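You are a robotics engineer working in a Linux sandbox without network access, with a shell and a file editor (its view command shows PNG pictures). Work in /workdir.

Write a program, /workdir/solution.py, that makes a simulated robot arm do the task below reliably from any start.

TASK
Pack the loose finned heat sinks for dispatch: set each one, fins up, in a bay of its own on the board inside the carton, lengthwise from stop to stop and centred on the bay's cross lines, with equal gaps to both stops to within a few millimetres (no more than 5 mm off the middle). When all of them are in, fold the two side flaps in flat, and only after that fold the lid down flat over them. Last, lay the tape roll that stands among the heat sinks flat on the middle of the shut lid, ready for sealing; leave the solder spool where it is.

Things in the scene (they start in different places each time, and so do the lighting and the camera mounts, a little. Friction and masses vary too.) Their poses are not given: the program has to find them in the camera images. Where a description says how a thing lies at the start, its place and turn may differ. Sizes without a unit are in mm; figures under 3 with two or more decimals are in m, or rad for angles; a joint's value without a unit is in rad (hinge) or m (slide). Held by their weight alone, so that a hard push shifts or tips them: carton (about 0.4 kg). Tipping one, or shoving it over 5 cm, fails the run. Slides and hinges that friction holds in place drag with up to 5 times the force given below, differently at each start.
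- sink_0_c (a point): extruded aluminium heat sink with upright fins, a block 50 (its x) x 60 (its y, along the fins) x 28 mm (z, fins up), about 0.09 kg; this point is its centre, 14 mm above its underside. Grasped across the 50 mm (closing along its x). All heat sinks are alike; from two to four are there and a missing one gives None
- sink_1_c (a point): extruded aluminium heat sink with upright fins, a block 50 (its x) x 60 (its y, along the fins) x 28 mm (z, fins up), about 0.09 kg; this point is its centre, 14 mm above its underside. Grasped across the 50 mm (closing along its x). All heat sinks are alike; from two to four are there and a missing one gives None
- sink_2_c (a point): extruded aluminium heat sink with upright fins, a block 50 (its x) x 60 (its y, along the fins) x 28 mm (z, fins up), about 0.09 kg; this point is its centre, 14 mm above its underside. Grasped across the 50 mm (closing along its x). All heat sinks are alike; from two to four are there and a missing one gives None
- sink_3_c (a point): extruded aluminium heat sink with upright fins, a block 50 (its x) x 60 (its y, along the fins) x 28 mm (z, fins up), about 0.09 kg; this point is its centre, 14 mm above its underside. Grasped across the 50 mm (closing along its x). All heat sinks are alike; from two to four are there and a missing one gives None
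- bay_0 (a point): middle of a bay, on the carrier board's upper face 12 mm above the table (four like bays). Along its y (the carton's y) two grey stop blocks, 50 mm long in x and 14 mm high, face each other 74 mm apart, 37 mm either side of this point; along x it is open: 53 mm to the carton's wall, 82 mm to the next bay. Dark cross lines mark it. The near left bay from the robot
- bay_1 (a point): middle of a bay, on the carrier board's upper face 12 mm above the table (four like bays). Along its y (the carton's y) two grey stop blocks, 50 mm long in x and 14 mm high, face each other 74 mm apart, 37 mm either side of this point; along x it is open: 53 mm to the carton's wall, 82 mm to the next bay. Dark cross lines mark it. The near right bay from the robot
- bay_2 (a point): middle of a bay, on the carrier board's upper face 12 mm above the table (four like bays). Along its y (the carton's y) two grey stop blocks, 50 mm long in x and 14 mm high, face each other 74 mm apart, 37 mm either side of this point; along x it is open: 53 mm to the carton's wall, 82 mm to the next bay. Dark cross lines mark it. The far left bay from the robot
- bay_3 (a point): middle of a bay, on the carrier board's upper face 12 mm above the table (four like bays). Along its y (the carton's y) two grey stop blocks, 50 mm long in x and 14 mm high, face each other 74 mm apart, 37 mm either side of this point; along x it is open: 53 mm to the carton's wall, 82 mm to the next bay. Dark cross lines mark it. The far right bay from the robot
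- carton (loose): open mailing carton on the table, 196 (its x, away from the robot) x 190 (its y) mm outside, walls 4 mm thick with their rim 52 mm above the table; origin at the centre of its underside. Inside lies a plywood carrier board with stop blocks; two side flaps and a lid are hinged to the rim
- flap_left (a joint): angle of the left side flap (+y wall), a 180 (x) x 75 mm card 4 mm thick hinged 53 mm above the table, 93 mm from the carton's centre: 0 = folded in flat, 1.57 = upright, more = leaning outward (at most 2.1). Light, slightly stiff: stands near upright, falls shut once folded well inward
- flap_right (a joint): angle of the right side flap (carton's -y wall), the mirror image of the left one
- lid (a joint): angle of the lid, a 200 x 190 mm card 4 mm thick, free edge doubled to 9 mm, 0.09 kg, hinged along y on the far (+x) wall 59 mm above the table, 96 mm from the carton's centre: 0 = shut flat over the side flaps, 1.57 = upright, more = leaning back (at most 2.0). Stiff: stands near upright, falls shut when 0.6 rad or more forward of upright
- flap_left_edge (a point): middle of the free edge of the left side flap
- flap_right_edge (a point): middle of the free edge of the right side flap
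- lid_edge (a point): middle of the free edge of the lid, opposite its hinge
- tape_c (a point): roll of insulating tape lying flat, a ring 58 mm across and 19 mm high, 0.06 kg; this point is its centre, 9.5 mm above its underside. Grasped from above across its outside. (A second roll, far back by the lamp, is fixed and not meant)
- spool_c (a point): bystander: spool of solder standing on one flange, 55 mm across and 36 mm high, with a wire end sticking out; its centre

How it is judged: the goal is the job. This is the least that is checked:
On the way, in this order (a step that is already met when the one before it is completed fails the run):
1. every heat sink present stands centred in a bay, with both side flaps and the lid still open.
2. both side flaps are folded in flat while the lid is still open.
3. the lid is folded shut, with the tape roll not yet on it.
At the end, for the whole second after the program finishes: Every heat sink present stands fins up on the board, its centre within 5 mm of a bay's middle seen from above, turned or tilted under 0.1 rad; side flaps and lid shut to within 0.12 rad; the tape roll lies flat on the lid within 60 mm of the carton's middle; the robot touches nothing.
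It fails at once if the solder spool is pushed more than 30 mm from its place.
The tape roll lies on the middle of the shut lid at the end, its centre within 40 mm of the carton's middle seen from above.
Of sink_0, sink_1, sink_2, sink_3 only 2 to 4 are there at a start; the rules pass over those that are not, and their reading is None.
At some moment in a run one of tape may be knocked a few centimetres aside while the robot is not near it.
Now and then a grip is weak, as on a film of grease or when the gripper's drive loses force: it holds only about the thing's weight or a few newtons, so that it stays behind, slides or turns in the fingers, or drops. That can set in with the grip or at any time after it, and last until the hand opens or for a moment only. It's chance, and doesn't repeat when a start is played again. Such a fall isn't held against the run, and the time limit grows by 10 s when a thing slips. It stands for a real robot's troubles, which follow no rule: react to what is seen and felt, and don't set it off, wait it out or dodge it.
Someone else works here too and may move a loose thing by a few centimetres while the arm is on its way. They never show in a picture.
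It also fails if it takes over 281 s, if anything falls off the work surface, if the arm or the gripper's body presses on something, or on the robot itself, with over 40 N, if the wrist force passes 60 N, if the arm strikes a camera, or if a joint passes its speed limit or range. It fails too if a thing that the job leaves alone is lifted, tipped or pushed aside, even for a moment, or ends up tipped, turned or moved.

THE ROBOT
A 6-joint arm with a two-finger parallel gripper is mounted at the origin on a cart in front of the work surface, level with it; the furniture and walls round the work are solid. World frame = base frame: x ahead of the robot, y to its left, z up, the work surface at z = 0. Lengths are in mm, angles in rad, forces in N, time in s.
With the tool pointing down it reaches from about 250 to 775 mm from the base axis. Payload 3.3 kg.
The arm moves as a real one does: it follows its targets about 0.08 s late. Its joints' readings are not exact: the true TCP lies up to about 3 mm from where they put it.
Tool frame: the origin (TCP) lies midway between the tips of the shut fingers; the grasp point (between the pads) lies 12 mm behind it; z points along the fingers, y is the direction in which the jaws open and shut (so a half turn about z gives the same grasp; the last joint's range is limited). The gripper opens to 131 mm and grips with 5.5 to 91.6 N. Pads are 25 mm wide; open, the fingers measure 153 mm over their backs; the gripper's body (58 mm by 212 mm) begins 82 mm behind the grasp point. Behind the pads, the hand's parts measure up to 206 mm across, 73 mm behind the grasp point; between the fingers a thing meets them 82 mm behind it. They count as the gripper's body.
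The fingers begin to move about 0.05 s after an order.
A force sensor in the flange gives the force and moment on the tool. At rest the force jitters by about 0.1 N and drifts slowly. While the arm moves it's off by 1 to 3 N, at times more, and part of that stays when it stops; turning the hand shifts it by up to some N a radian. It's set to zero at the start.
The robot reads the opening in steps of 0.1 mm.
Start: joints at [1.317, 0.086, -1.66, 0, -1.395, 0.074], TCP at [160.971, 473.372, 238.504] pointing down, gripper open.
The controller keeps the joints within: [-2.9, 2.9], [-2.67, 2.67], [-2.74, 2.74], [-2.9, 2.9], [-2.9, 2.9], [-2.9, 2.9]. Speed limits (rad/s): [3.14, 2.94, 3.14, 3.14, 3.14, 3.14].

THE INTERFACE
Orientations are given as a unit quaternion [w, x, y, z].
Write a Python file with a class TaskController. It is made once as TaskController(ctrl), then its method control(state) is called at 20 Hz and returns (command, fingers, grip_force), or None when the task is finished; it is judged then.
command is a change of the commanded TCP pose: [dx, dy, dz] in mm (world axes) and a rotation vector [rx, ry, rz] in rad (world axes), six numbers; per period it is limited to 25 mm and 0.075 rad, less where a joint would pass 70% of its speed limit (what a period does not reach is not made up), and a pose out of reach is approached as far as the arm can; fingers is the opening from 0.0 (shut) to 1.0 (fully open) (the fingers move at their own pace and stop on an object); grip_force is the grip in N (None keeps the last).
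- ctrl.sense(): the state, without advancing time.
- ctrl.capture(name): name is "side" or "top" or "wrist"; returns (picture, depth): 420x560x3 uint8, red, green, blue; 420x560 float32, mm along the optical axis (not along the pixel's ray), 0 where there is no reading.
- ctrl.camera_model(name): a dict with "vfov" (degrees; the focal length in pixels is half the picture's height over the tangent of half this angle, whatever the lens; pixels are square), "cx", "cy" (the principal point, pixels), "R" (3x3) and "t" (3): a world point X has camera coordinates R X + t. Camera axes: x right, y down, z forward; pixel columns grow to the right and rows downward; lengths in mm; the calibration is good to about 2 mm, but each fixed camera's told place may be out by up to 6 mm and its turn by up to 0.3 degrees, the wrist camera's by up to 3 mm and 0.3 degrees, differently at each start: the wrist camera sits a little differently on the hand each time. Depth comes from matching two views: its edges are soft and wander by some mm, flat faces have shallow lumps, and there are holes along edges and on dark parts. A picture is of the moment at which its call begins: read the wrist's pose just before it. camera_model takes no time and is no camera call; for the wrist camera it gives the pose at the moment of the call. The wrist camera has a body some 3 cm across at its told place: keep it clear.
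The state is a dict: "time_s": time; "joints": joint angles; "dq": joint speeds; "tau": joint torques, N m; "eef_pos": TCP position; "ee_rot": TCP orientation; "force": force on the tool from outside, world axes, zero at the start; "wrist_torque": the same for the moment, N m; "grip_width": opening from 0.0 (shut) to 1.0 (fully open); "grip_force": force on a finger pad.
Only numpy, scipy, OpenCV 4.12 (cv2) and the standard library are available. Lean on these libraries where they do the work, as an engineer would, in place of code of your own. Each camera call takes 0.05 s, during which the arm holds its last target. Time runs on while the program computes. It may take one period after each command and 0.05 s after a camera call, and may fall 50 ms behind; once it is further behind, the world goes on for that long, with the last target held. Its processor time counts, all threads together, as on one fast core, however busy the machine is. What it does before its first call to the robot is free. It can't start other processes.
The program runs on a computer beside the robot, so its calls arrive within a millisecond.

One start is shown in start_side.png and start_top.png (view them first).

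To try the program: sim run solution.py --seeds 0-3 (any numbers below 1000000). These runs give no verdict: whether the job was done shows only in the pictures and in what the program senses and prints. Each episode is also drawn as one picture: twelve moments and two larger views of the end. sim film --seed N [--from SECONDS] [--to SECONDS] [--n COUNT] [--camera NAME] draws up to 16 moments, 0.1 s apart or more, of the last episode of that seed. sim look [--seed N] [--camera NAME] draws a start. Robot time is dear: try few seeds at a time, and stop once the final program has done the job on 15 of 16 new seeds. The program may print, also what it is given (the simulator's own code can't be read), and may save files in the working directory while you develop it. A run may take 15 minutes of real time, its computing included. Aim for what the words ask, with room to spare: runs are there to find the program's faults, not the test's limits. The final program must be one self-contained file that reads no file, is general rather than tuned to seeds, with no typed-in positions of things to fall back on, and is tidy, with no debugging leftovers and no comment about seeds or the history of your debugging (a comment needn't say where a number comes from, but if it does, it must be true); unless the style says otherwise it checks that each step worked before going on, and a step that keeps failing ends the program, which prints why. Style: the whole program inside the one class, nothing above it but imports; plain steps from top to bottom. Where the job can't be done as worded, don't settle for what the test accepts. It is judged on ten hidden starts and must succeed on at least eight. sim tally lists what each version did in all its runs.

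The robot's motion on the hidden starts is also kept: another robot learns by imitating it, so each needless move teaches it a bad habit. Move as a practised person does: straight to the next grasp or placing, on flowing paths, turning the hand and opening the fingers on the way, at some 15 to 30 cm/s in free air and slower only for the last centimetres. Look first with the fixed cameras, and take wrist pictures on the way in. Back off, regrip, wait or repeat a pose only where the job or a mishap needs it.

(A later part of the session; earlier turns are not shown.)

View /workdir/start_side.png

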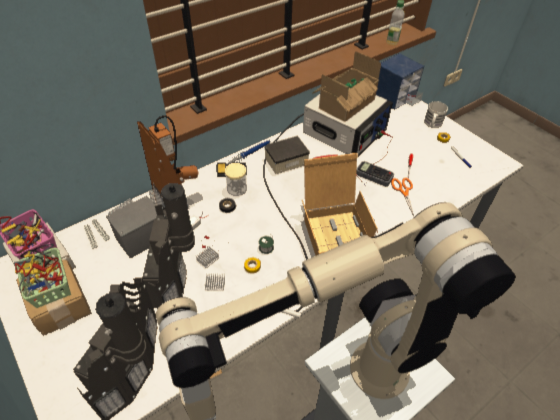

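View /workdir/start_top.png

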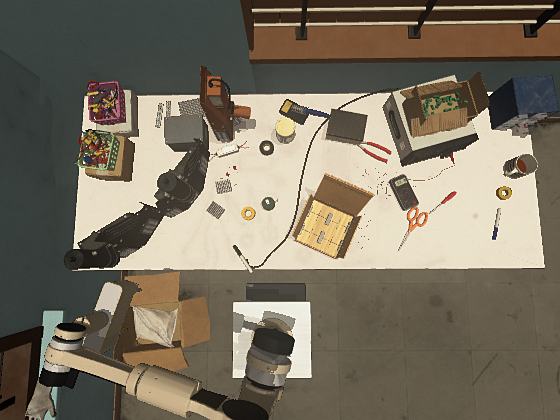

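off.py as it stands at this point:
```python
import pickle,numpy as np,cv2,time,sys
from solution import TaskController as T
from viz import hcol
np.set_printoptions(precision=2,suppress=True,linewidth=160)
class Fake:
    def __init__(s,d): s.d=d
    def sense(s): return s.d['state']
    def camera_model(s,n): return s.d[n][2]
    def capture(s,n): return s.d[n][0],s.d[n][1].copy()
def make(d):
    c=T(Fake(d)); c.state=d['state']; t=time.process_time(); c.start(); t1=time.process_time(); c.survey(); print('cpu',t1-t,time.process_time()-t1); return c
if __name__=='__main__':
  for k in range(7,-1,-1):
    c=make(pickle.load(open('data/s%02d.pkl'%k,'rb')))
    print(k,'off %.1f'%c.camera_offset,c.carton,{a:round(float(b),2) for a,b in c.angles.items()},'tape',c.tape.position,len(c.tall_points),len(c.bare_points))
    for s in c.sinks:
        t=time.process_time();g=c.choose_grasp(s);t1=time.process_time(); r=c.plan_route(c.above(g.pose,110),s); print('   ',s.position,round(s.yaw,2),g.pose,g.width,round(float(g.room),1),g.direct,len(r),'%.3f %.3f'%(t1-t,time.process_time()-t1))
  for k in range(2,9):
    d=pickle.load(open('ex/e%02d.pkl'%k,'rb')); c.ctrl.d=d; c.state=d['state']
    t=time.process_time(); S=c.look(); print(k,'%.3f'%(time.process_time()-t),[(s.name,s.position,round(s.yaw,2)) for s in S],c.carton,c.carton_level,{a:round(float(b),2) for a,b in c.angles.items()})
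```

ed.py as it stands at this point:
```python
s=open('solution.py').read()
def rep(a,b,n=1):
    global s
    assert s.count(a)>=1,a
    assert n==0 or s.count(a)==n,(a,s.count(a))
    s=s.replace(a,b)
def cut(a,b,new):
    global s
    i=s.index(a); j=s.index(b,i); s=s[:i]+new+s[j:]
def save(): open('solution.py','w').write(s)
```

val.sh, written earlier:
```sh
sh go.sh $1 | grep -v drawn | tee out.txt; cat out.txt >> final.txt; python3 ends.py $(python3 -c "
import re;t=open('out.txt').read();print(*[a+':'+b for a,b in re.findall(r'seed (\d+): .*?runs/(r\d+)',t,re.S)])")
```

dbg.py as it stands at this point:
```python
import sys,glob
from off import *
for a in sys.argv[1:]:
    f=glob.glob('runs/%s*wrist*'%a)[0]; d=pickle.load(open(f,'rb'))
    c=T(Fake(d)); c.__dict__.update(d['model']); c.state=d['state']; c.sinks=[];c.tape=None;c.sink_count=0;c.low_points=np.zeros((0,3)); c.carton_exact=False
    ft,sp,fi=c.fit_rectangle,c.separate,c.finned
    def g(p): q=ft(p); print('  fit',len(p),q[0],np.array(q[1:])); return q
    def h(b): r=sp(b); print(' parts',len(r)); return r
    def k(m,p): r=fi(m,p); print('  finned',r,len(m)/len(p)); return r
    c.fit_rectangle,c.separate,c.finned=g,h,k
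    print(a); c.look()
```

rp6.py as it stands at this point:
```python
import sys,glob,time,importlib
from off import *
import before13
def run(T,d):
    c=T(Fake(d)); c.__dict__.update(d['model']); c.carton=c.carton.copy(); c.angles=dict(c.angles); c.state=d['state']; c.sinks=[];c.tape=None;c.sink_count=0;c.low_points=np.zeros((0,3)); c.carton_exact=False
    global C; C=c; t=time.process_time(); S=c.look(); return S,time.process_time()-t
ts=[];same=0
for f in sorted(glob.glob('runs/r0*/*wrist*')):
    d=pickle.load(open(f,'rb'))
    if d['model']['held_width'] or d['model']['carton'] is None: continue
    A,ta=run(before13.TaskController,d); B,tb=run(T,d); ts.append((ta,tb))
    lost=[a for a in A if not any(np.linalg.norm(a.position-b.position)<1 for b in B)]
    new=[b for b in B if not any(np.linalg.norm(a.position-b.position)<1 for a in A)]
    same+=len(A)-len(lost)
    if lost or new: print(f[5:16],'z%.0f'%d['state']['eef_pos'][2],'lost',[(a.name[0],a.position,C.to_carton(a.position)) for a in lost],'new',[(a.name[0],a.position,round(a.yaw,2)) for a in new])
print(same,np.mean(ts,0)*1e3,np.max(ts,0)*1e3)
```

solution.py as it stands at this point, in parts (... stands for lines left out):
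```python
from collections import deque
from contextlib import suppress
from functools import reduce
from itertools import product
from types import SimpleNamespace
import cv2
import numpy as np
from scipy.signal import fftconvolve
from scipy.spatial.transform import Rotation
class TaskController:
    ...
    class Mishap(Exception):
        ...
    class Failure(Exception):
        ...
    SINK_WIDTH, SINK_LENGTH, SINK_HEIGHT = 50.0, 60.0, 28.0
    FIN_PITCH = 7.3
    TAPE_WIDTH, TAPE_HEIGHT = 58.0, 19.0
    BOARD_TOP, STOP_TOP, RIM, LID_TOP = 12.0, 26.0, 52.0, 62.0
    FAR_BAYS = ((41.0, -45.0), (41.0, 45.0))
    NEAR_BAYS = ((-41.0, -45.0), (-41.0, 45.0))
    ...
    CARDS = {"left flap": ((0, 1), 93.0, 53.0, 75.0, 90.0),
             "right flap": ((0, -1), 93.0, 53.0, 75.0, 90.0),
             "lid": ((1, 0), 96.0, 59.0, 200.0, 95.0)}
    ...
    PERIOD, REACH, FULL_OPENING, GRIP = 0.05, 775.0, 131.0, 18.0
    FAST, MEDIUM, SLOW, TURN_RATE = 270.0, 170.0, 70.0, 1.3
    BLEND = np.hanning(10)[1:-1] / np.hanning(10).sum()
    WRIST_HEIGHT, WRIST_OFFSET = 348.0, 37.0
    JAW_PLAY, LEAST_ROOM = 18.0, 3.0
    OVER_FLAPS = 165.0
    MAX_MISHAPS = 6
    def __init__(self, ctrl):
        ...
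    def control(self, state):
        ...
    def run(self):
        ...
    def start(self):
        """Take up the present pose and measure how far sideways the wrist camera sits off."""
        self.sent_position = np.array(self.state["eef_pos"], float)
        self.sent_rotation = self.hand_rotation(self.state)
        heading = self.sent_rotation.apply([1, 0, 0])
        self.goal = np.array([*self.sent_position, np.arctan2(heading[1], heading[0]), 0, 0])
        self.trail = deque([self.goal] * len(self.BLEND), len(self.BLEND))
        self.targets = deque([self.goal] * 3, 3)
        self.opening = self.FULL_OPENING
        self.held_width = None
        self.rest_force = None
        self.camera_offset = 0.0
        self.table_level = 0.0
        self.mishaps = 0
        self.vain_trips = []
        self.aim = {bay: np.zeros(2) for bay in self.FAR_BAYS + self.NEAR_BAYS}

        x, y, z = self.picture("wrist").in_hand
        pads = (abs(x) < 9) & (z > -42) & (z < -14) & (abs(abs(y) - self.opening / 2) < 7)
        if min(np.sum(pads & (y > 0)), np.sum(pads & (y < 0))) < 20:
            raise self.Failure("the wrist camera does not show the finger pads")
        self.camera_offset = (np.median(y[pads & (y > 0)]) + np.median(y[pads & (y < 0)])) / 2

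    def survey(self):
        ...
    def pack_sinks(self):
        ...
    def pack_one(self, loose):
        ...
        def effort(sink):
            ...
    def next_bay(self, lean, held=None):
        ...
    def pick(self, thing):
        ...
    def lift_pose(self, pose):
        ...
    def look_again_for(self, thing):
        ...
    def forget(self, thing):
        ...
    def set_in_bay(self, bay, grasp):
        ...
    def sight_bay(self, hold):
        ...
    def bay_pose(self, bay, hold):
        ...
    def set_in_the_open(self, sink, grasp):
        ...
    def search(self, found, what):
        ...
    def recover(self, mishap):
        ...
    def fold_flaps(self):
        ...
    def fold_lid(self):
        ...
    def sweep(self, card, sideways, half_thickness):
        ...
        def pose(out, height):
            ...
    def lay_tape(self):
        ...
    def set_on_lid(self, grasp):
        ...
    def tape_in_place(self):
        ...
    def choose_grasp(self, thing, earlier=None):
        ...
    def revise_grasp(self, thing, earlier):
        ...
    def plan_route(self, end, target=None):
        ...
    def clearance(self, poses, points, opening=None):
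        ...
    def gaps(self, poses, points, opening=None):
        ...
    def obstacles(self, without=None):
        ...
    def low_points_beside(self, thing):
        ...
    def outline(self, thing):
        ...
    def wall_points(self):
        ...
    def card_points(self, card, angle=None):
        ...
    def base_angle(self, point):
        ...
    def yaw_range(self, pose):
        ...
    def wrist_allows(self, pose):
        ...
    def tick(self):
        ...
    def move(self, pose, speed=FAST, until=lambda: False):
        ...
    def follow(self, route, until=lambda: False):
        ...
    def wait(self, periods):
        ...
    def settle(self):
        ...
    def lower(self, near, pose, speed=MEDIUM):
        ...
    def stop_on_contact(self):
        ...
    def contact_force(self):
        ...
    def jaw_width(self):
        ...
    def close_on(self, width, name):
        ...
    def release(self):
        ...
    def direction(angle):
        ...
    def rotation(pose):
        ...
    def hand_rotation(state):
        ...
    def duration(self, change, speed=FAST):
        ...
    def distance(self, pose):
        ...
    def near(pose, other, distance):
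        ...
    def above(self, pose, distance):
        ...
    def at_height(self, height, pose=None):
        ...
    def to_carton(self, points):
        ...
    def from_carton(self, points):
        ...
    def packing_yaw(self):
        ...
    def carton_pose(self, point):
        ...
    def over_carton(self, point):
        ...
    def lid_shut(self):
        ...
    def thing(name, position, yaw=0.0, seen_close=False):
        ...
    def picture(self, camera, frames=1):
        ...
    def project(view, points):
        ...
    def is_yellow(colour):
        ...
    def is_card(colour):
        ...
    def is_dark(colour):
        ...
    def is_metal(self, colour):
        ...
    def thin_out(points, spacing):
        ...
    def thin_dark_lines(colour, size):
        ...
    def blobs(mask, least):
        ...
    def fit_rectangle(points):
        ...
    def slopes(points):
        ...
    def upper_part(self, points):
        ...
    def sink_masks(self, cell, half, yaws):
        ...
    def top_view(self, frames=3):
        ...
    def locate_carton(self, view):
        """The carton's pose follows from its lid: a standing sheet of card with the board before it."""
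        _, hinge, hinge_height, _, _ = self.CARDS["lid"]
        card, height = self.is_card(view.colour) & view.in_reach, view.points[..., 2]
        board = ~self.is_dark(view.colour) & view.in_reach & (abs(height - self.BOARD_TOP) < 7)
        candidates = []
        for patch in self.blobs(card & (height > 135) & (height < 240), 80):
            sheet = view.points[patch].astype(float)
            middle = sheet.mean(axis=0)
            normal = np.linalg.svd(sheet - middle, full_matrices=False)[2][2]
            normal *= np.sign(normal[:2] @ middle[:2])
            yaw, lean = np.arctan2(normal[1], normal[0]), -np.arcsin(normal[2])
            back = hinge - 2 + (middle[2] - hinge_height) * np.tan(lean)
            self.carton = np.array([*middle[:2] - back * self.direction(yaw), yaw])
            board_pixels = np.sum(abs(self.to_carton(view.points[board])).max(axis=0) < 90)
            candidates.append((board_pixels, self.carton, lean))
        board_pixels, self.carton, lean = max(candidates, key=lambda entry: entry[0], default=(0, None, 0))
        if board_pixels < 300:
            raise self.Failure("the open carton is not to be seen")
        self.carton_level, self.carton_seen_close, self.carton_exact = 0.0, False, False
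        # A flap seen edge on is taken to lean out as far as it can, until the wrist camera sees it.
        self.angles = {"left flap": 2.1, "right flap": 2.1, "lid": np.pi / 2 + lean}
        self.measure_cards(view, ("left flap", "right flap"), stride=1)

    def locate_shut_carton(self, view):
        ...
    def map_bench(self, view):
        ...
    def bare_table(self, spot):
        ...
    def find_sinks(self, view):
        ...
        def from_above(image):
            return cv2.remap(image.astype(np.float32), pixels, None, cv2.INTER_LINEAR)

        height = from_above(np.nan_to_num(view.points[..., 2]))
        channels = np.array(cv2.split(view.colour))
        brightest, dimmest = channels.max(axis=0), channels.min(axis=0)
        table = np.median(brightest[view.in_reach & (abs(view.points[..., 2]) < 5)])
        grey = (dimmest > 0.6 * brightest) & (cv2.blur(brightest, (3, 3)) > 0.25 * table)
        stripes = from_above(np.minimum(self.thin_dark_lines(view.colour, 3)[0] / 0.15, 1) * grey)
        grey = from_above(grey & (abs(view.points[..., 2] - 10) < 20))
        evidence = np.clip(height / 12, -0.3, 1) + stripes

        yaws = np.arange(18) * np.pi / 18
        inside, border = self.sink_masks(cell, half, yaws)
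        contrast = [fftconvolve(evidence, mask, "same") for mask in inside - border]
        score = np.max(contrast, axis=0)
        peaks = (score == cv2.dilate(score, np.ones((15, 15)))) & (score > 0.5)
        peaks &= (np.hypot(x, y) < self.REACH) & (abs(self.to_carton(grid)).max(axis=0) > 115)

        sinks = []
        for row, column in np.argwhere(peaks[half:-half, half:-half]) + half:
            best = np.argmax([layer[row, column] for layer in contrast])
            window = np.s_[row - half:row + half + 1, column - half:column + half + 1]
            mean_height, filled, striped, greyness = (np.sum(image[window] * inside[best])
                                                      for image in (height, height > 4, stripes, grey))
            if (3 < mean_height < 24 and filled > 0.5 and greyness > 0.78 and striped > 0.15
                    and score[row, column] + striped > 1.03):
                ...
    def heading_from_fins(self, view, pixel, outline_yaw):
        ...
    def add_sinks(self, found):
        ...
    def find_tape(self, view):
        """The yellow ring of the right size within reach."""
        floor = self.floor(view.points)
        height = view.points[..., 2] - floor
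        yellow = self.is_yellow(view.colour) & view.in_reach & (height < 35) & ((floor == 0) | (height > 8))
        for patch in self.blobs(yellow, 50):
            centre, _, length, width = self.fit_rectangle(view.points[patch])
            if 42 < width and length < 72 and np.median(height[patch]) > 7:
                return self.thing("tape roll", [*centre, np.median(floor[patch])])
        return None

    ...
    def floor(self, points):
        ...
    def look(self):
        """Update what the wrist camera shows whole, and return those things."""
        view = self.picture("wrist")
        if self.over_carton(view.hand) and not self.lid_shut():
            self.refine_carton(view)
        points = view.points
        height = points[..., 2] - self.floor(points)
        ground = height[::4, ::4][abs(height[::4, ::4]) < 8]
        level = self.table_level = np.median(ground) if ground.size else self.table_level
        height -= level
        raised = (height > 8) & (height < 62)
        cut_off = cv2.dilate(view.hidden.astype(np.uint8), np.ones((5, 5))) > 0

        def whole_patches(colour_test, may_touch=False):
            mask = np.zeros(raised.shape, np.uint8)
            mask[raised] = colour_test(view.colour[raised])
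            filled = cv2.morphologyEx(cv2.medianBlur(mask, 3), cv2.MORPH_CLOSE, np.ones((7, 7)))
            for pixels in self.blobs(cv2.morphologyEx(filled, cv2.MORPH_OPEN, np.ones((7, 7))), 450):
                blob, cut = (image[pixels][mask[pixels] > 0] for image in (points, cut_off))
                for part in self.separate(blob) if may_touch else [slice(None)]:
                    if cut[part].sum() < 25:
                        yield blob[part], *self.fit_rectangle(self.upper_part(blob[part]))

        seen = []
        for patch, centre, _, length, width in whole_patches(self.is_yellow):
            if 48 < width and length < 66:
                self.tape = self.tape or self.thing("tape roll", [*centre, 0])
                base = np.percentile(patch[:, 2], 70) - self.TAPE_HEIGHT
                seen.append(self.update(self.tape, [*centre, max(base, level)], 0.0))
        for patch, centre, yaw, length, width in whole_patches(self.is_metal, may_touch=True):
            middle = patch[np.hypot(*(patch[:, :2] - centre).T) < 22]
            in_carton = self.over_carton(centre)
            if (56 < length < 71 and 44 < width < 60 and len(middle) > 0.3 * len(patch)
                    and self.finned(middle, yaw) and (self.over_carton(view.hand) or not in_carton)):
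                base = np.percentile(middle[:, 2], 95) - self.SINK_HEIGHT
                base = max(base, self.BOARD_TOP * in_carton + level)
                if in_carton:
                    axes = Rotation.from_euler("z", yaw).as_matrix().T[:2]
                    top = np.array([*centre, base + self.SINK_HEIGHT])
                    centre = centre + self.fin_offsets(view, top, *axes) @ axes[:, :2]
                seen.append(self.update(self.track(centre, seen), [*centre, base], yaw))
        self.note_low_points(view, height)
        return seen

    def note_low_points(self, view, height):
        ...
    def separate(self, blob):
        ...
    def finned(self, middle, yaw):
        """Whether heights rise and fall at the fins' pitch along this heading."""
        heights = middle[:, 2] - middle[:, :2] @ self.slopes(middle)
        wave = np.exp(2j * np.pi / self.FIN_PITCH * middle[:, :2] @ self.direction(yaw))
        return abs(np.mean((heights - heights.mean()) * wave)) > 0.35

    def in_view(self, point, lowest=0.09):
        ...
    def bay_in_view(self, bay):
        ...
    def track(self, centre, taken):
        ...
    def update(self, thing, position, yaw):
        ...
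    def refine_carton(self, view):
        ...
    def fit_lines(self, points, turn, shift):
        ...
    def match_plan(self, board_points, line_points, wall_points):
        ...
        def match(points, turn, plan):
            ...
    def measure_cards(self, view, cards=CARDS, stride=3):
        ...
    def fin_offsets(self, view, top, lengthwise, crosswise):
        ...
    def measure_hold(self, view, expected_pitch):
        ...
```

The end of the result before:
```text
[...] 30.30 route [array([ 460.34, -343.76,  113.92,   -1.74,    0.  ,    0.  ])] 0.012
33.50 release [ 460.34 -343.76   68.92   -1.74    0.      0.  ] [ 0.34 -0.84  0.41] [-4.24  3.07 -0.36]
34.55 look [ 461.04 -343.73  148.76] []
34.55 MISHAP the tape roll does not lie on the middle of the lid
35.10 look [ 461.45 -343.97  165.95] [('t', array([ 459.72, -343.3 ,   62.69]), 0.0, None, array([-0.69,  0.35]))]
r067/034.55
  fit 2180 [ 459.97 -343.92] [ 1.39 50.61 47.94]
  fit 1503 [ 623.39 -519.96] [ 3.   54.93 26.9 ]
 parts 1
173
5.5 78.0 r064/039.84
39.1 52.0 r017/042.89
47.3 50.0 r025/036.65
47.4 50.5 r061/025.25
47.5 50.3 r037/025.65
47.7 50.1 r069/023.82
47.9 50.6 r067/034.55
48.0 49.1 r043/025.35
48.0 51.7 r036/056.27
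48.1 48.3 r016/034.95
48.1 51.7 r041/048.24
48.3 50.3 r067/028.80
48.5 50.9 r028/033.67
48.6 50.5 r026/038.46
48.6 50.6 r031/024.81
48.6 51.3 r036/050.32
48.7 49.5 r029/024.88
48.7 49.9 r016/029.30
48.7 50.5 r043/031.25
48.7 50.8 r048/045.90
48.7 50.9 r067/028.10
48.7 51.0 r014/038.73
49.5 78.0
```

```bash
cd /workdir && python3 - <<'EOF'
s=open('solution.py').read()
def ins(a,code):
    global s
    assert s.count(a)==1,a
    i=s.index(a); j=s.rfind('\n',0,i)+1; ind=s[j:i]; s=s[:j]+ind+code+'\n'+s[j:]
ins('if 42 < width and length < 72','M["toptape"].append((width,length,np.median(height[patch]),len(patch[0]),TAG[0],centre.round()))')
ins('if (3 < mean_height','M["topsink"].append((score[row,column]+striped,score[row,column],mean_height,filled,greyness,striped,TAG[0],x[row,column],y[row,column]))')
ins('if min(np.sum(pads','M["pads"].append((min(np.sum(pads & (y > 0)), np.sum(pads & (y < 0))),))')
ins('sheet = view.points[patch].astype','M["lid"].append((len(patch[0]),))')
ins('return abs(np.mean((heights','M["ripple"].append((abs(np.mean((heights - heights.mean()) * wave)),TAG[0]))')
ins('in_carton = self.over_carton(centre)','M["wsink"].append((length,width,len(middle)/len(patch),TAG[0])) if len(middle)>30 and 50<length<80 and width>38 and self.finned(middle,yaw) else 0')
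s='from collections import defaultdict\nM=defaultdict(list);TAG=[0]\n'+s
open('sol_dbg.py','w').write(s)
EOF
cat > rp15.py <<'EOF'
import glob
from off import *
from sol_dbg import TaskController as T,M,TAG
exec(open('rp4.py').read().split('for r in')[0].replace('from off import *',''))
for r in sorted(glob.glob('runs/*'))[9:]:
    fs=sorted(glob.glob(r+'/*.pkl')); TAG[0]=r[5:]; c=T(F2(fs[:4])); c.state=c.ctrl.sense(); c.start(); c.survey()
    if r[5:]<'r025': continue
    for f in fs[4:]:
        c.ctrl=F2([f]); m=c.ctrl.q[0]['model']; c.__dict__.update(m); TAG[0]=f[5:16]
        if 'wrist' in f and not c.held_width: c.look()
        elif 'top' in f and not c.held_width and c.angles['left flap']<1: c.find_tape(c.top_view(1))
P=lambda a:print('   ',*[np.round(x,2) if not isinstance(x,str) else x for x in a])
print('pads',min(M['pads']),'lid',min(M['lid']))
t=[a for a in M['toptape'] if 30<a[0] and a[1]<90]; print('toptape',len(t))
for k,sg in((0,1),(1,-1),(2,1),(3,1)): [P(a) for a in sorted(t,key=lambda a:sg*a[k])[:3]]; print()
t=[a for a in M['topsink'] if a[4]>.6 and a[2]<26 and a[5]>.1]; print('topsink'); [P(a) for a in sorted(t) if .78<a[0]<1.35]
t=[a for a in t if a[0]>1.03]
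for k,sg in((2,1),(2,-1),(3,1),(4,1)): [P(a) for a in sorted(t,key=lambda a:sg*a[k])[:2]]
print('ripple'); [P(a) for a in sorted(set(M['ripple'])) if .25<a[0]<.52]
t=M['wsink']; print('wsink',len(t))
for k,sg in((0,-1),(1,1),(1,-1),(2,1)): [P(a) for a in sorted(t,key=lambda a:sg*a[k])[:3]]; print()
[P(a) for a in sorted(t)[:14]]
EOF
python3 rp15.py
```

```text
pads (np.int64(518),) lid (354,)
toptape 107
    50.04 54.52 11.55 110 r032 [444.  11.]
    50.11 54.49 12.99 108 r032/023.54 [444.  11.]
    50.26 53.66 12.8 102 r064/037.94 [617. 185.]

    50.42 58.72 12.89 108 r029 [382. 279.]
    51.44 57.72 14.33 105 r058/040.57 [742. -36.]
    51.58 57.56 11.68 104 r040/046.23 [632.  19.]

    51.09 54.33 9.37 108 r038 [473.  78.]
    53.38 55.67 10.22 108 r038/024.48 [475.  79.]
    55.38 57.02 10.35 119 r055/033.91 [421. 360.]

    51.53 54.55 11.84 95 r051 [684.  26.]
    53.32 56.13 11.94 97 r050 [613. -21.]
    52.35 56.85 13.49 97 r050/030.76 [613. -22.]

topsink
    0.79 0.54 5.5 0.54 0.92 0.25 r019 320.0 121.0
    0.8 0.52 4.65 0.47 1.0 0.28 r044 348.0 133.0
    0.81 0.52 6.26 0.7 0.97 0.29 r022 328.0 117.0
    0.81 0.52 6.26 0.7 0.97 0.29 r024 328.0 117.0
    0.81 0.58 5.2 0.56 0.93 0.24 r023 320.0 121.0
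    0.83 0.53 5.22 0.54 0.97 0.3 r029 328.0 117.0
    0.83 0.57 5.26 0.55 0.92 0.26 r050 320.0 121.0
    0.83 0.51 5.69 0.59 0.96 0.32 r039 324.0 117.0
    0.92 0.56 4.04 0.47 0.78 0.35 r032 308.0 109.0
    0.92 0.67 7.11 0.71 0.93 0.26 r040 324.0 113.0
    1.01 0.58 4.35 0.47 0.88 0.43 r034 304.0 101.0
    1.26 0.77 8.0 0.87 1.0 0.49 r055 620.0 -43.0
    1.27 0.74 12.06 0.97 1.0 0.53 r032 696.0 29.0
    1.28 0.77 11.33 0.99 1.0 0.51 r055 660.0 49.0
    1.32 0.79 8.28 0.91 1.0 0.54 r009 572.0 1.0
    1.33 0.77 11.05 1.0 1.0 0.56 r055 484.0 161.0
    1.33 0.84 7.08 0.81 1.0 0.49 r029 472.0 45.0
    1.33 0.86 13.21 0.9 1.0 0.47 r034 636.0 -43.0
    1.34 0.81 8.62 0.92 1.0 0.53 r064 628.0 13.0
    1.34 0.78 6.56 0.79 1.0 0.56 r030 520.0 1.0
    1.44 0.81 5.0 0.7 1.0 0.63 r015 640.0 9.0
    1.51 0.84 5.52 0.74 1.0 0.67 r040 616.0 157.0
    1.39 0.98 23.06 0.95 0.6 0.4 r015 540.0 -15.0
    1.42 1.03 22.28 0.92 0.63 0.39 r061 684.0 21.0
    1.44 0.81 5.0 0.7 1.0 0.63 r015 640.0 9.0
    1.4 0.83 6.14 0.72 1.0 0.57 r018 636.0 157.0
    1.39 0.98 23.06 0.95 0.6 0.4 r015 540.0 -15.0
    1.42 0.97 20.83 0.84 0.61 0.45 r048 672.0 37.0
ripple
    0.26 r045/010.24
    0.26 r064/009.64
    0.38 r057/000.68
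    0.44 r039/010.52
    0.44 r051/010.71
    0.45 r039/010.92
    0.45 r066/017.02
    0.46 r051/011.06
    0.47 r051/016.56
    0.48 r059/003.02
    0.48 r047/030.68
    0.48 r058/018.07
    0.49 r066/017.37
    0.5 r066/022.87
    0.52 r048/017.85
wsink 670
    62.52 47.96 0.47 r040/033.33
    62.49 47.91 0.47 r031/002.96
    62.42 48.86 0.48 r029/002.67

    60.09 44.85 0.41 r057/000.68
    59.83 45.96 0.4 r059/003.02
    59.96 46.22 0.42 r047/030.68

    58.42 56.84 0.48 r034/009.90
    60.05 56.56 0.36 r026/018.11
    61.11 54.48 0.45 r060/021.06

    60.05 56.56 0.36 r026/018.11
    60.48 47.59 0.39 r051/016.56
    61.0 47.62 0.39 r048/017.85

    51.59 48.15 0.64 r070/024.03
    52.18 48.43 0.58 r042/034.35
    52.88 47.07 0.59 r066/030.17
    52.92 48.28 0.58 r027/027.30
    53.04 48.35 0.63 r056/023.36
    53.06 48.33 0.58 r070/024.03
    53.31 47.07 0.54 r068/025.07
    53.61 48.32 0.57 r027/027.30
    53.82 48.27 0.55 r042/034.35
    53.87 47.13 0.54 r047/030.38
    58.24 47.04 0.52 r066/030.47
    58.42 56.84 0.48 r034/009.90
    58.81 47.02 0.51 r066/030.47
    58.98 48.16 0.48 r036/041.17
```

```bash
cd /workdir && cp solution.py before13.py && cat > p26.py <<'EOF'
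from ed import *
rep('if 48 < width and length < 66:','if 43 < width and length < 66:')
rep('striped > 1.03','striped > 1.12')
rep('''            if (56 < length < 71 and 44 < width < 60 and len(middle) > 0.3 * len(patch)
                    and self.finned(middle, yaw) and (self.over_carton(view.hand) or not in_carton)):''',
'''            sized = 56 < length < 71 and 42 < width < 60 and len(middle) > 0.3 * len(patch)
            wanted = self.over_carton(view.hand) if in_carton else np.hypot(*centre) < self.REACH
            if sized and wanted and self.finned(middle, yaw):''')
rep('* wave)) > 0.35','* wave)) > 0.3')
save()
EOF
python3 p26.py; sed -i 's/c.carton_exact=False/c.carton_exact=c.carton_seen_close=False/' rp6.py; python3 rp6.py | cut -c1-170; awk 'length>115{print FILENAME": "FNR": "length}' solution.py; md5sum solution.py
```

```text
r000/029.27 z151 lost [] new [('t', array([560.81, 122.87,   0.72]), 0.0)]
r002/001.71 z176 lost [] new [('t', array([402.08, 299.22,  -1.87]), 0.0)]
r017/001.88 z275 lost [] new [('t', array([503.13, 213.93,  -4.22]), 0.0)]
r025/036.65 z117 lost [] new [('t', array([437.71, 222.01,   1.94]), 0.0)]
r026/002.66 z127 lost [] new [('t', array([600.39, 106.8 ,   1.98]), 0.0)]
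r036/002.55 z174 lost [] new [('t', array([417.19, 201.49,  -1.86]), 0.0)]
r037/025.65 z117 lost [] new [('t', array([734.37, -70.25,   0.46]), 0.0)]
r056/001.18 z236 lost [] new [('t', array([451.21, 150.82,  -0.03]), 0.0)]
r061/025.25 z116 lost [] new [('t', array([364.29, 343.72,   0.25]), 0.0)]
r062/002.30 z169 lost [] new [('t', array([541.74, 179.79,  -1.37]), 0.0)]
r067/034.55 z149 lost [] new [('t', array([ 459.97, -343.92,   62.67]), 0.0)]
r069/023.82 z118 lost [] new [('t', array([486.27, -47.55,  -1.56]), 0.0)]
1652 [126.28 126.65] [556.25 526.34]
bce361cbc002373a3f3035ae5cdd5517  solution.py
```

```bash
cd /workdir && rm -f final.txt; sh val.sh 64-68
```

View /workdir/pics/a.png

```text
seed 64: ran (39.7 s)
  peaks (forces smoothed over 0.04 s; joint_speed as a share of its limit): {'wrist_N': 3.91, 'joint_speed': 0.37}; upsets: ['sink_0 was moved 25 mm at 1.5 s']
  printed:
    runs/r073
    Done: heat sinks packed, carton shut, tape roll on the lid.
    n 3 err [array([-1.2 ,  1.61,  0.01]), array([0.29, 0.83, 0.03]), array([ 0.69,  0.85, -0.01])] tape [ 0.1  -0.84] [ 0.01 -0.01  0.02]
seed 65: ran (31.44 s, 0.09 s of it while the program computed)
  peaks (forces smoothed over 0.04 s; joint_speed as a share of its limit): {'wrist_N': 3.88, 'joint_speed': 0.33}; upsets: ['sink_0 was moved 23 mm at 2.6 s']
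  printed:
    runs/r072
    Done: heat sinks packed, carton shut, tape roll on the lid.
    n 2 err [array([-0.83,  0.06, -0.01]), array([-0.74,  0.11,  0.  ])] tape [-0.75  0.36] [-0.   -0.01  0.05]
seed 66: ran (38.31 s, 0.06 s of it while the program computed)
  peaks (forces smoothed over 0.04 s; joint_speed as a share of its limit): {'wrist_N': 3.92, 'joint_speed': 0.31}; upsets: ['sink_0 was moved 17 mm at 2.6 s']
  printed:
    runs/r071
    Done: heat sinks packed, carton shut, tape roll on the lid.
    n 3 err [array([0.25, 1.22, 0.  ]), array([ 0.31, -0.29, -0.01]), array([0.82, 0.74, 0.  ])] tape [ 0.43 -0.88] [ 0.01 -0.    0.01]
seed 67: ran (47.23 s, 0.12 s of it while the program computed)
  peaks (forces smoothed over 0.04 s; joint_speed as a share of its limit): {'wrist_N': 3.8, 'joint_speed': 0.41}
  printed:
    runs/r074
    Done: heat sinks packed, carton shut, tape roll on the lid.
    n 4 err [array([-0.89,  1.14,  0.  ]), array([ 0.25,  1.83, -0.  ]), array([0.29, 1.5 , 0.01]), array([0.68, 1.85, 0.  ])] tape [-0.15  1.2 ] [-0.01 -0.02  0.02]
seed 68: ran (30.95 s)
  peaks (forces smoothed over 0.04 s; joint_speed as a share of its limit): {'wrist_N': 3.92, 'joint_speed': 0.32}; upsets: ['sink_0 was moved 26 mm at 1.9 s']
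  printed:
    runs/r075
    Done: heat sinks packed, carton shut, tape roll on the lid.
    n 2 err [array([ 0.07,  0.97, -0.01]), array([0.15, 1.33, 0.01])] tape [-0.49 -0.1 ] [ 0.   -0.01  0.04]
5 run
```

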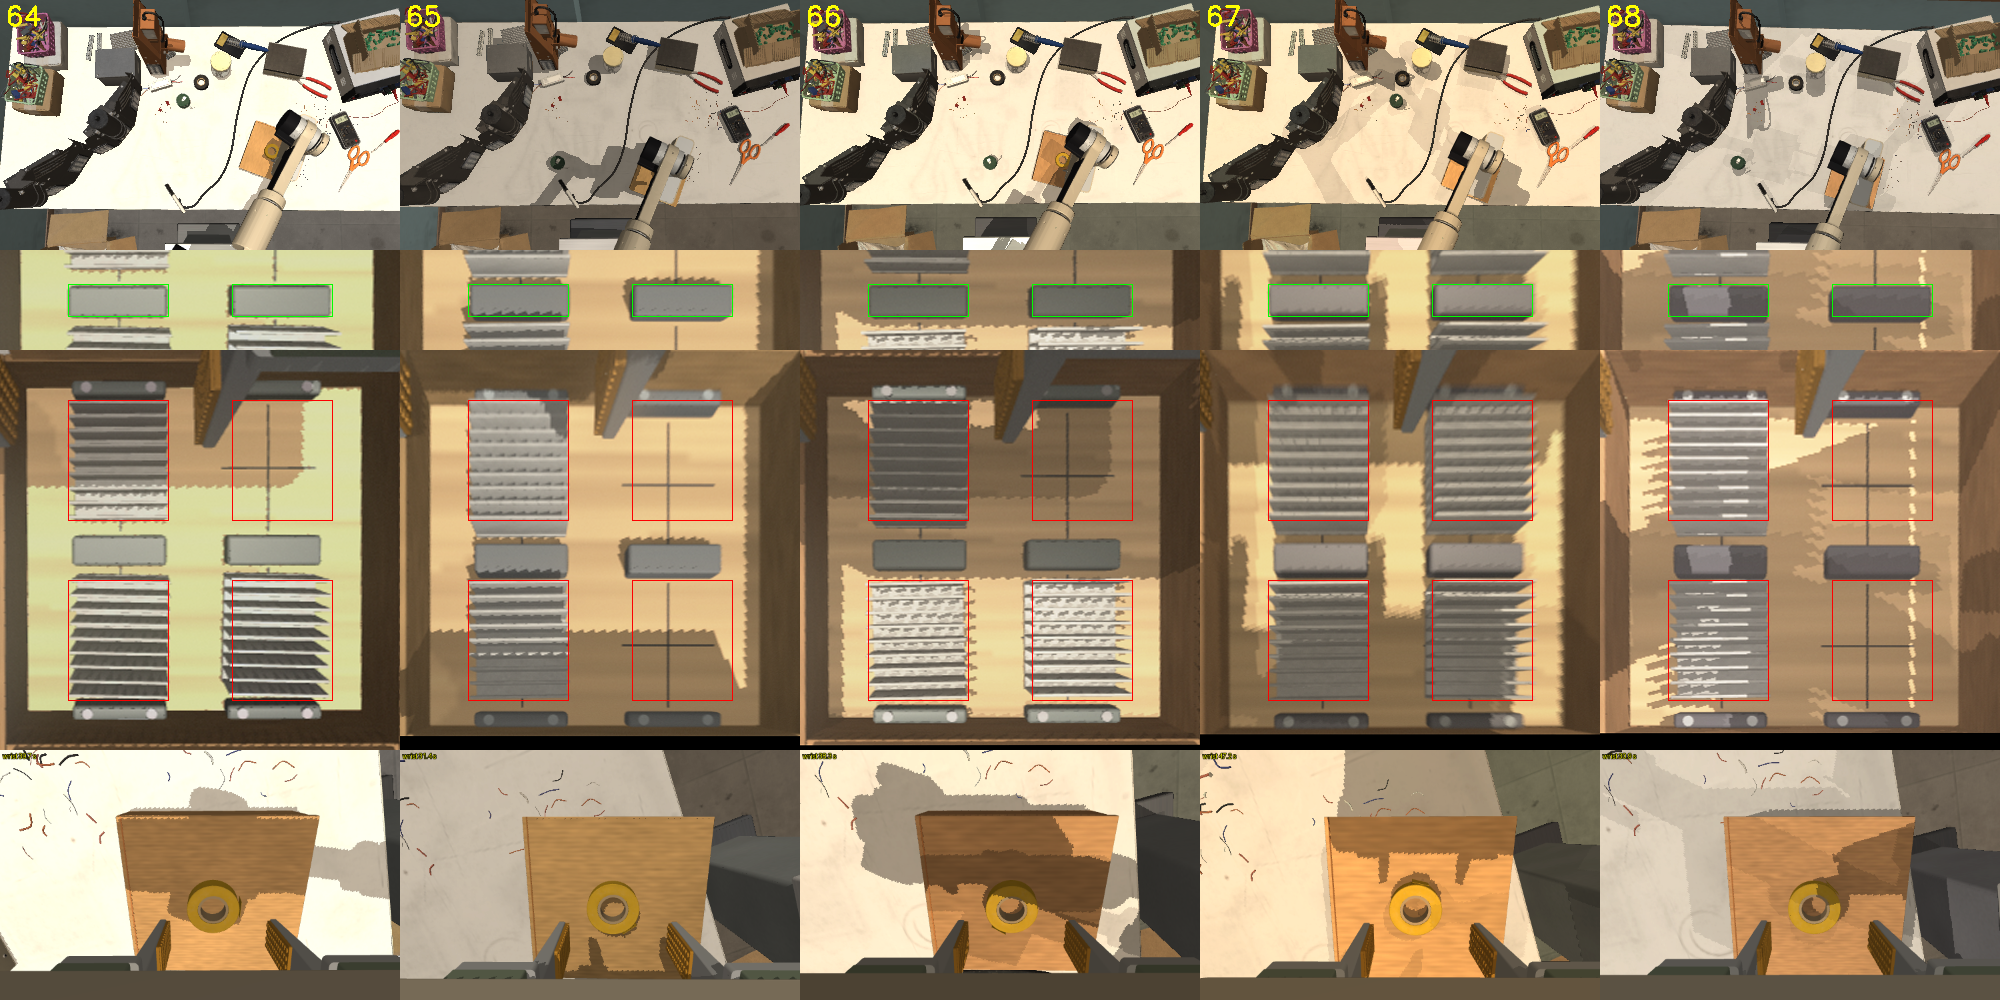

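```bash
cd /workdir && sh val.sh 69-74
```

View /workdir/pics/a.png

```text
seed 69: ran (35.19 s, 0.09 s of it while the program computed)
  peaks (forces smoothed over 0.04 s; joint_speed as a share of its limit): {'wrist_N': 3.67, 'joint_speed': 0.32}; upsets: ['carton was moved 24 mm at 5.1 s']
  printed:
    runs/r078
    27.1 s: the load slipped out of the fingers
    Done: heat sinks packed, carton shut, tape roll on the lid.
    n 2 err [array([1.11, 0.09, 0.02]), array([1.91, 0.7 , 0.  ])] tape [0.16 1.01] [ 0.01 -0.01  0.01]
seed 70: ran (37.83 s, 0.07 s of it while the program computed)
  peaks (forces smoothed over 0.04 s; joint_speed as a share of its limit): {'wrist_N': 3.93, 'joint_speed': 0.35}; upsets: ['sink_0 was moved 34 mm at 5.4 s']
  printed:
    runs/r079
    14.0 s: the load slipped out of the fingers
    Done: heat sinks packed, carton shut, tape roll on the lid.
    n 2 err [array([0.37, 1.28, 0.01]), array([0.4 , 1.06, 0.02])] tape [-0.37  0.26] [0.01 0.01 0.04]
seed 71: ran (30.87 s, 0.12 s of it while the program computed)
  peaks (forces smoothed over 0.04 s; joint_speed as a share of its limit): {'wrist_N': 3.96, 'joint_speed': 0.34}; upsets: ['sink_0 was moved 26 mm at 1.0 s']
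  printed:
    runs/r076
    Done: heat sinks packed, carton shut, tape roll on the lid.
    n 2 err [array([ 0.54,  0.74, -0.02]), array([0.06, 0.53, 0.02])] tape [-1.46 -0.17] [ 0.   -0.01  0.04]
seed 72: ran (40.98 s, 0.08 s of it while the program computed)
  peaks (forces smoothed over 0.04 s; joint_speed as a share of its limit): {'wrist_N': 3.75, 'joint_speed': 0.38}; upsets: ['carton was moved 23 mm at 6.0 s', 'tape knocked at 7.5 s']
  printed:
    runs/r077
    Done: heat sinks packed, carton shut, tape roll on the lid.
    n 3 err [array([-1.27, -0.28, -0.01]), array([0.28, 0.32, 0.01]), array([0.92, 0.79, 0.01])] tape [-0.67 -1.12] [ 0.   -0.    0.04]
seed 73: ran (45.54 s, 0.09 s of it while the program computed)
  peaks (forces smoothed over 0.04 s; joint_speed as a share of its limit): {'wrist_N': 3.96, 'joint_speed': 0.39}; upsets: ['tape knocked at 7.7 s']
  printed:
    runs/r080
    Done: heat sinks packed, carton shut, tape roll on the lid.
    n 4 err [array([0.34, 1.22, 0.  ]), array([ 0.55,  0.25, -0.02]), array([ 2.71,  0.68, -0.01]), array([1.25, 1.02, 0.  ])] tape [0.74 0.83] [0.02 0.01 0.02]
seed 74: ran (49.01 s, 0.11 s of it while the program computed)
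  peaks (forces smoothed over 0.04 s; joint_speed as a share of its limit): {'wrist_N': 3.92, 'joint_speed': 0.42}; upsets: ['tape knocked at 14.0 s']
  printed:
    runs/r081
    Done: heat sinks packed, carton shut, tape roll on the lid.
    n 4 err [array([-0.47,  0.19,  0.03]), array([-1.19,  1.5 ,  0.  ]), array([ 0.5 ,  1.57, -0.01]), array([1.05, 1.25, 0.  ])] tape [-0.83 -0.8 ] [ 0.01 -0.01  0.03]
6 run
```

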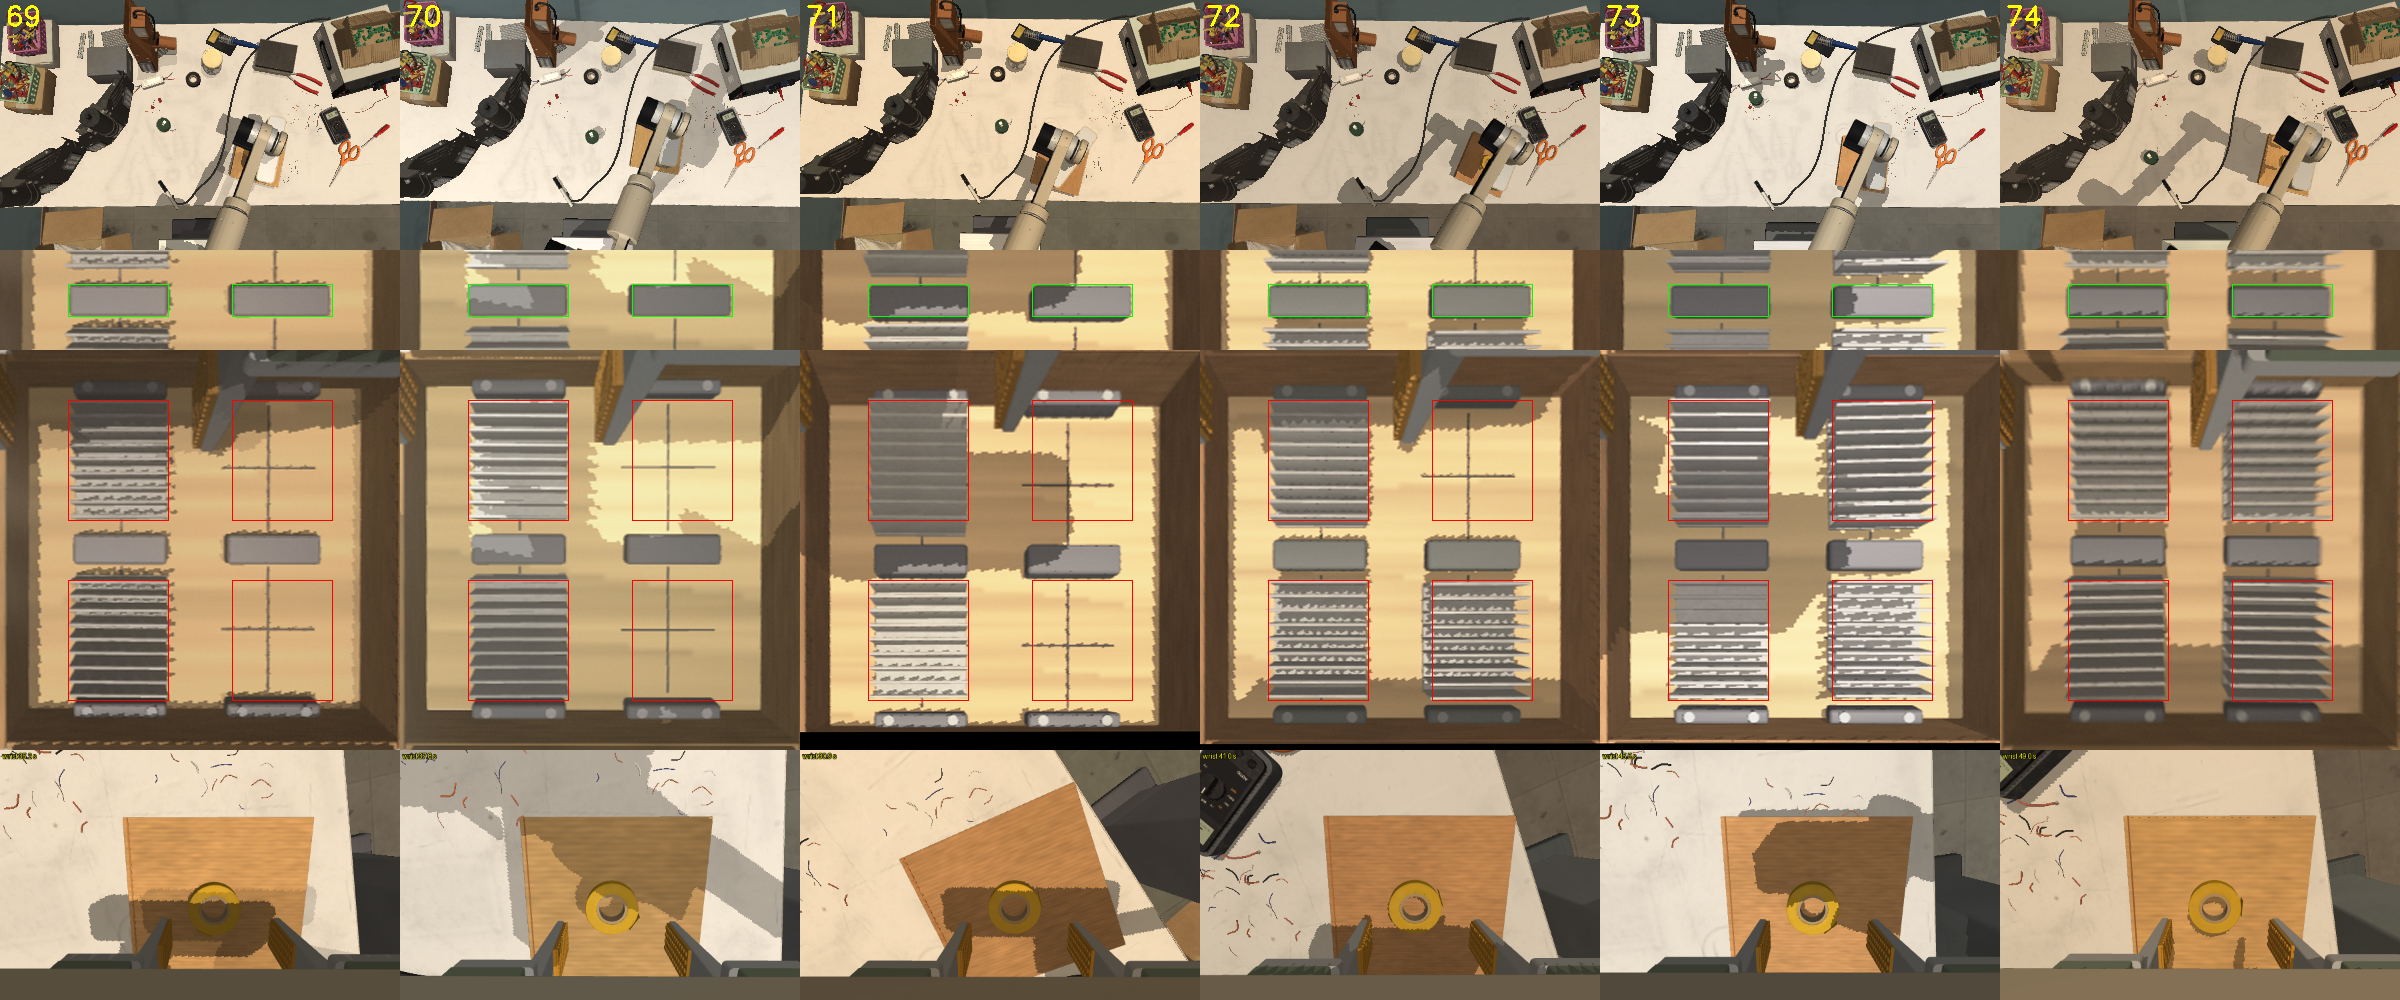

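```bash
cd /workdir && sim run solution.py --seeds 75-79 | grep -v drawn; python3 - <<'EOF'
import cv2,glob,numpy as np
ims=[]
for s in range(75,80):
    im=cv2.imread(sorted(glob.glob('/workdir/pics/film_*_%d.png'%s))[-1])[675:]
    col=np.vstack([im[90:340,690:1090],cv2.resize(im[:375,:600],(400,250))]); cv2.putText(col,str(s),(5,25),0,.9,(0,255,255),2); ims.append(col)
cv2.imwrite('/workdir/pics/a.png',np.hstack(ims))
EOF
sim tally | tail -6; md5sum solution.py; wc -l solution.py
```

View /workdir/pics/a.png

```text
seed 75: ran (32.5 s)
  peaks (forces smoothed over 0.04 s; joint_speed as a share of its limit): {'wrist_N': 3.88, 'joint_speed': 0.36}; upsets: ['sink_0 was moved 33 mm at 1.7 s', 'tape knocked at 14.2 s']
  printed:
    Done: heat sinks packed, carton shut, tape roll on the lid.
seed 76: ran (52.61 s, 0.16 s of it while the program computed)
  peaks (forces smoothed over 0.04 s; joint_speed as a share of its limit): {'wrist_N': 3.9, 'joint_speed': 0.34}; upsets: ['sink_0 was moved 20 mm at 1.7 s', 'tape knocked at 13.3 s']
  printed:
    44.5 s: the load slipped out of the fingers
    Done: heat sinks packed, carton shut, tape roll on the lid.
seed 77: ran (32.32 s, 0.07 s of it while the program computed)
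  peaks (forces smoothed over 0.04 s; joint_speed as a share of its limit): {'wrist_N': 3.94, 'joint_speed': 0.36}
  printed:
    Done: heat sinks packed, carton shut, tape roll on the lid.
seed 78: ran (47.38 s, 0.12 s of it while the program computed)
  peaks (forces smoothed over 0.04 s; joint_speed as a share of its limit): {'wrist_N': 3.67, 'joint_speed': 0.43}; upsets: ['sink_0 was moved 18 mm at 1.7 s']
  printed:
    Done: heat sinks packed, carton shut, tape roll on the lid.
seed 79: ran (32.27 s, 0.07 s of it while the program computed)
  peaks (forces smoothed over 0.04 s; joint_speed as a share of its limit): {'wrist_N': 3.8, 'joint_speed': 0.34}; upsets: ['sink_0 was moved 28 mm at 2.0 s', 'tape knocked at 24.3 s']
  printed:
    Done: heat sinks packed, carton shut, tape roll on the lid.
5 run
version 17, dev.py: 11 runs, on seeds 35,39-48; peak wrist force 16 N, highest fall 3 mm, largest shift of a thing to be left alone 0 mm
version 18, solution.py: 6 runs, on seeds 49-54; peak wrist force 11 N, highest fall 3 mm, largest shift of a thing to be left alone 0 mm
version 19, dev.py: 6 runs, on seeds 14,55-59; peak wrist force 4 N, highest fall 3 mm, largest shift of a thing to be left alone 1 mm
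version 20, dev.py: 5 runs, on seeds 59-63; peak wrist force 4 N, highest fall 3 mm, largest shift of a thing to be left alone 0 mm
version 21, dev.py: 11 runs, on seeds 64-74; peak wrist force 4 N, highest fall 3 mm, largest shift of a thing to be left alone 0 mm
version 22, solution.py as it stands: 5 runs, on seeds 75-79; peak wrist force 4 N, highest fall 4 mm, largest shift of a thing to be left alone 0 mm
bce361cbc002373a3f3035ae5cdd5517  solution.py
1315 solution.py
```

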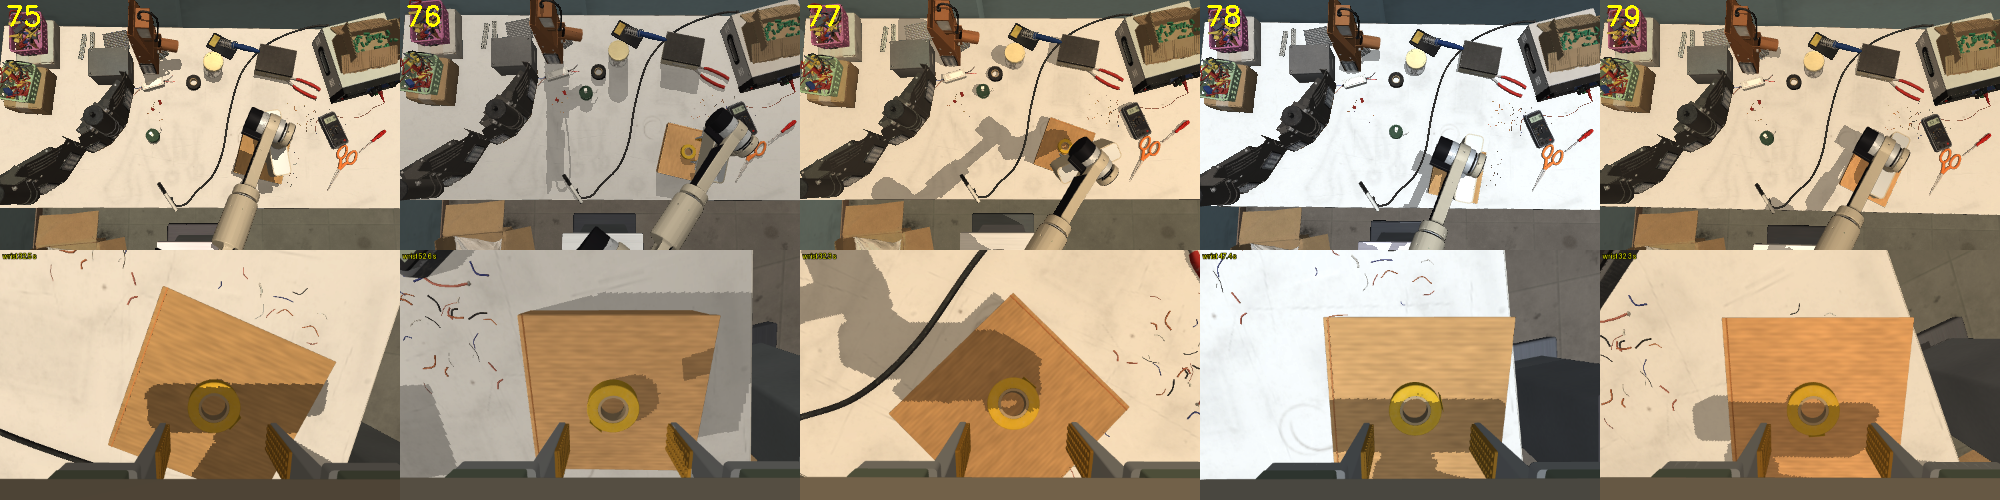

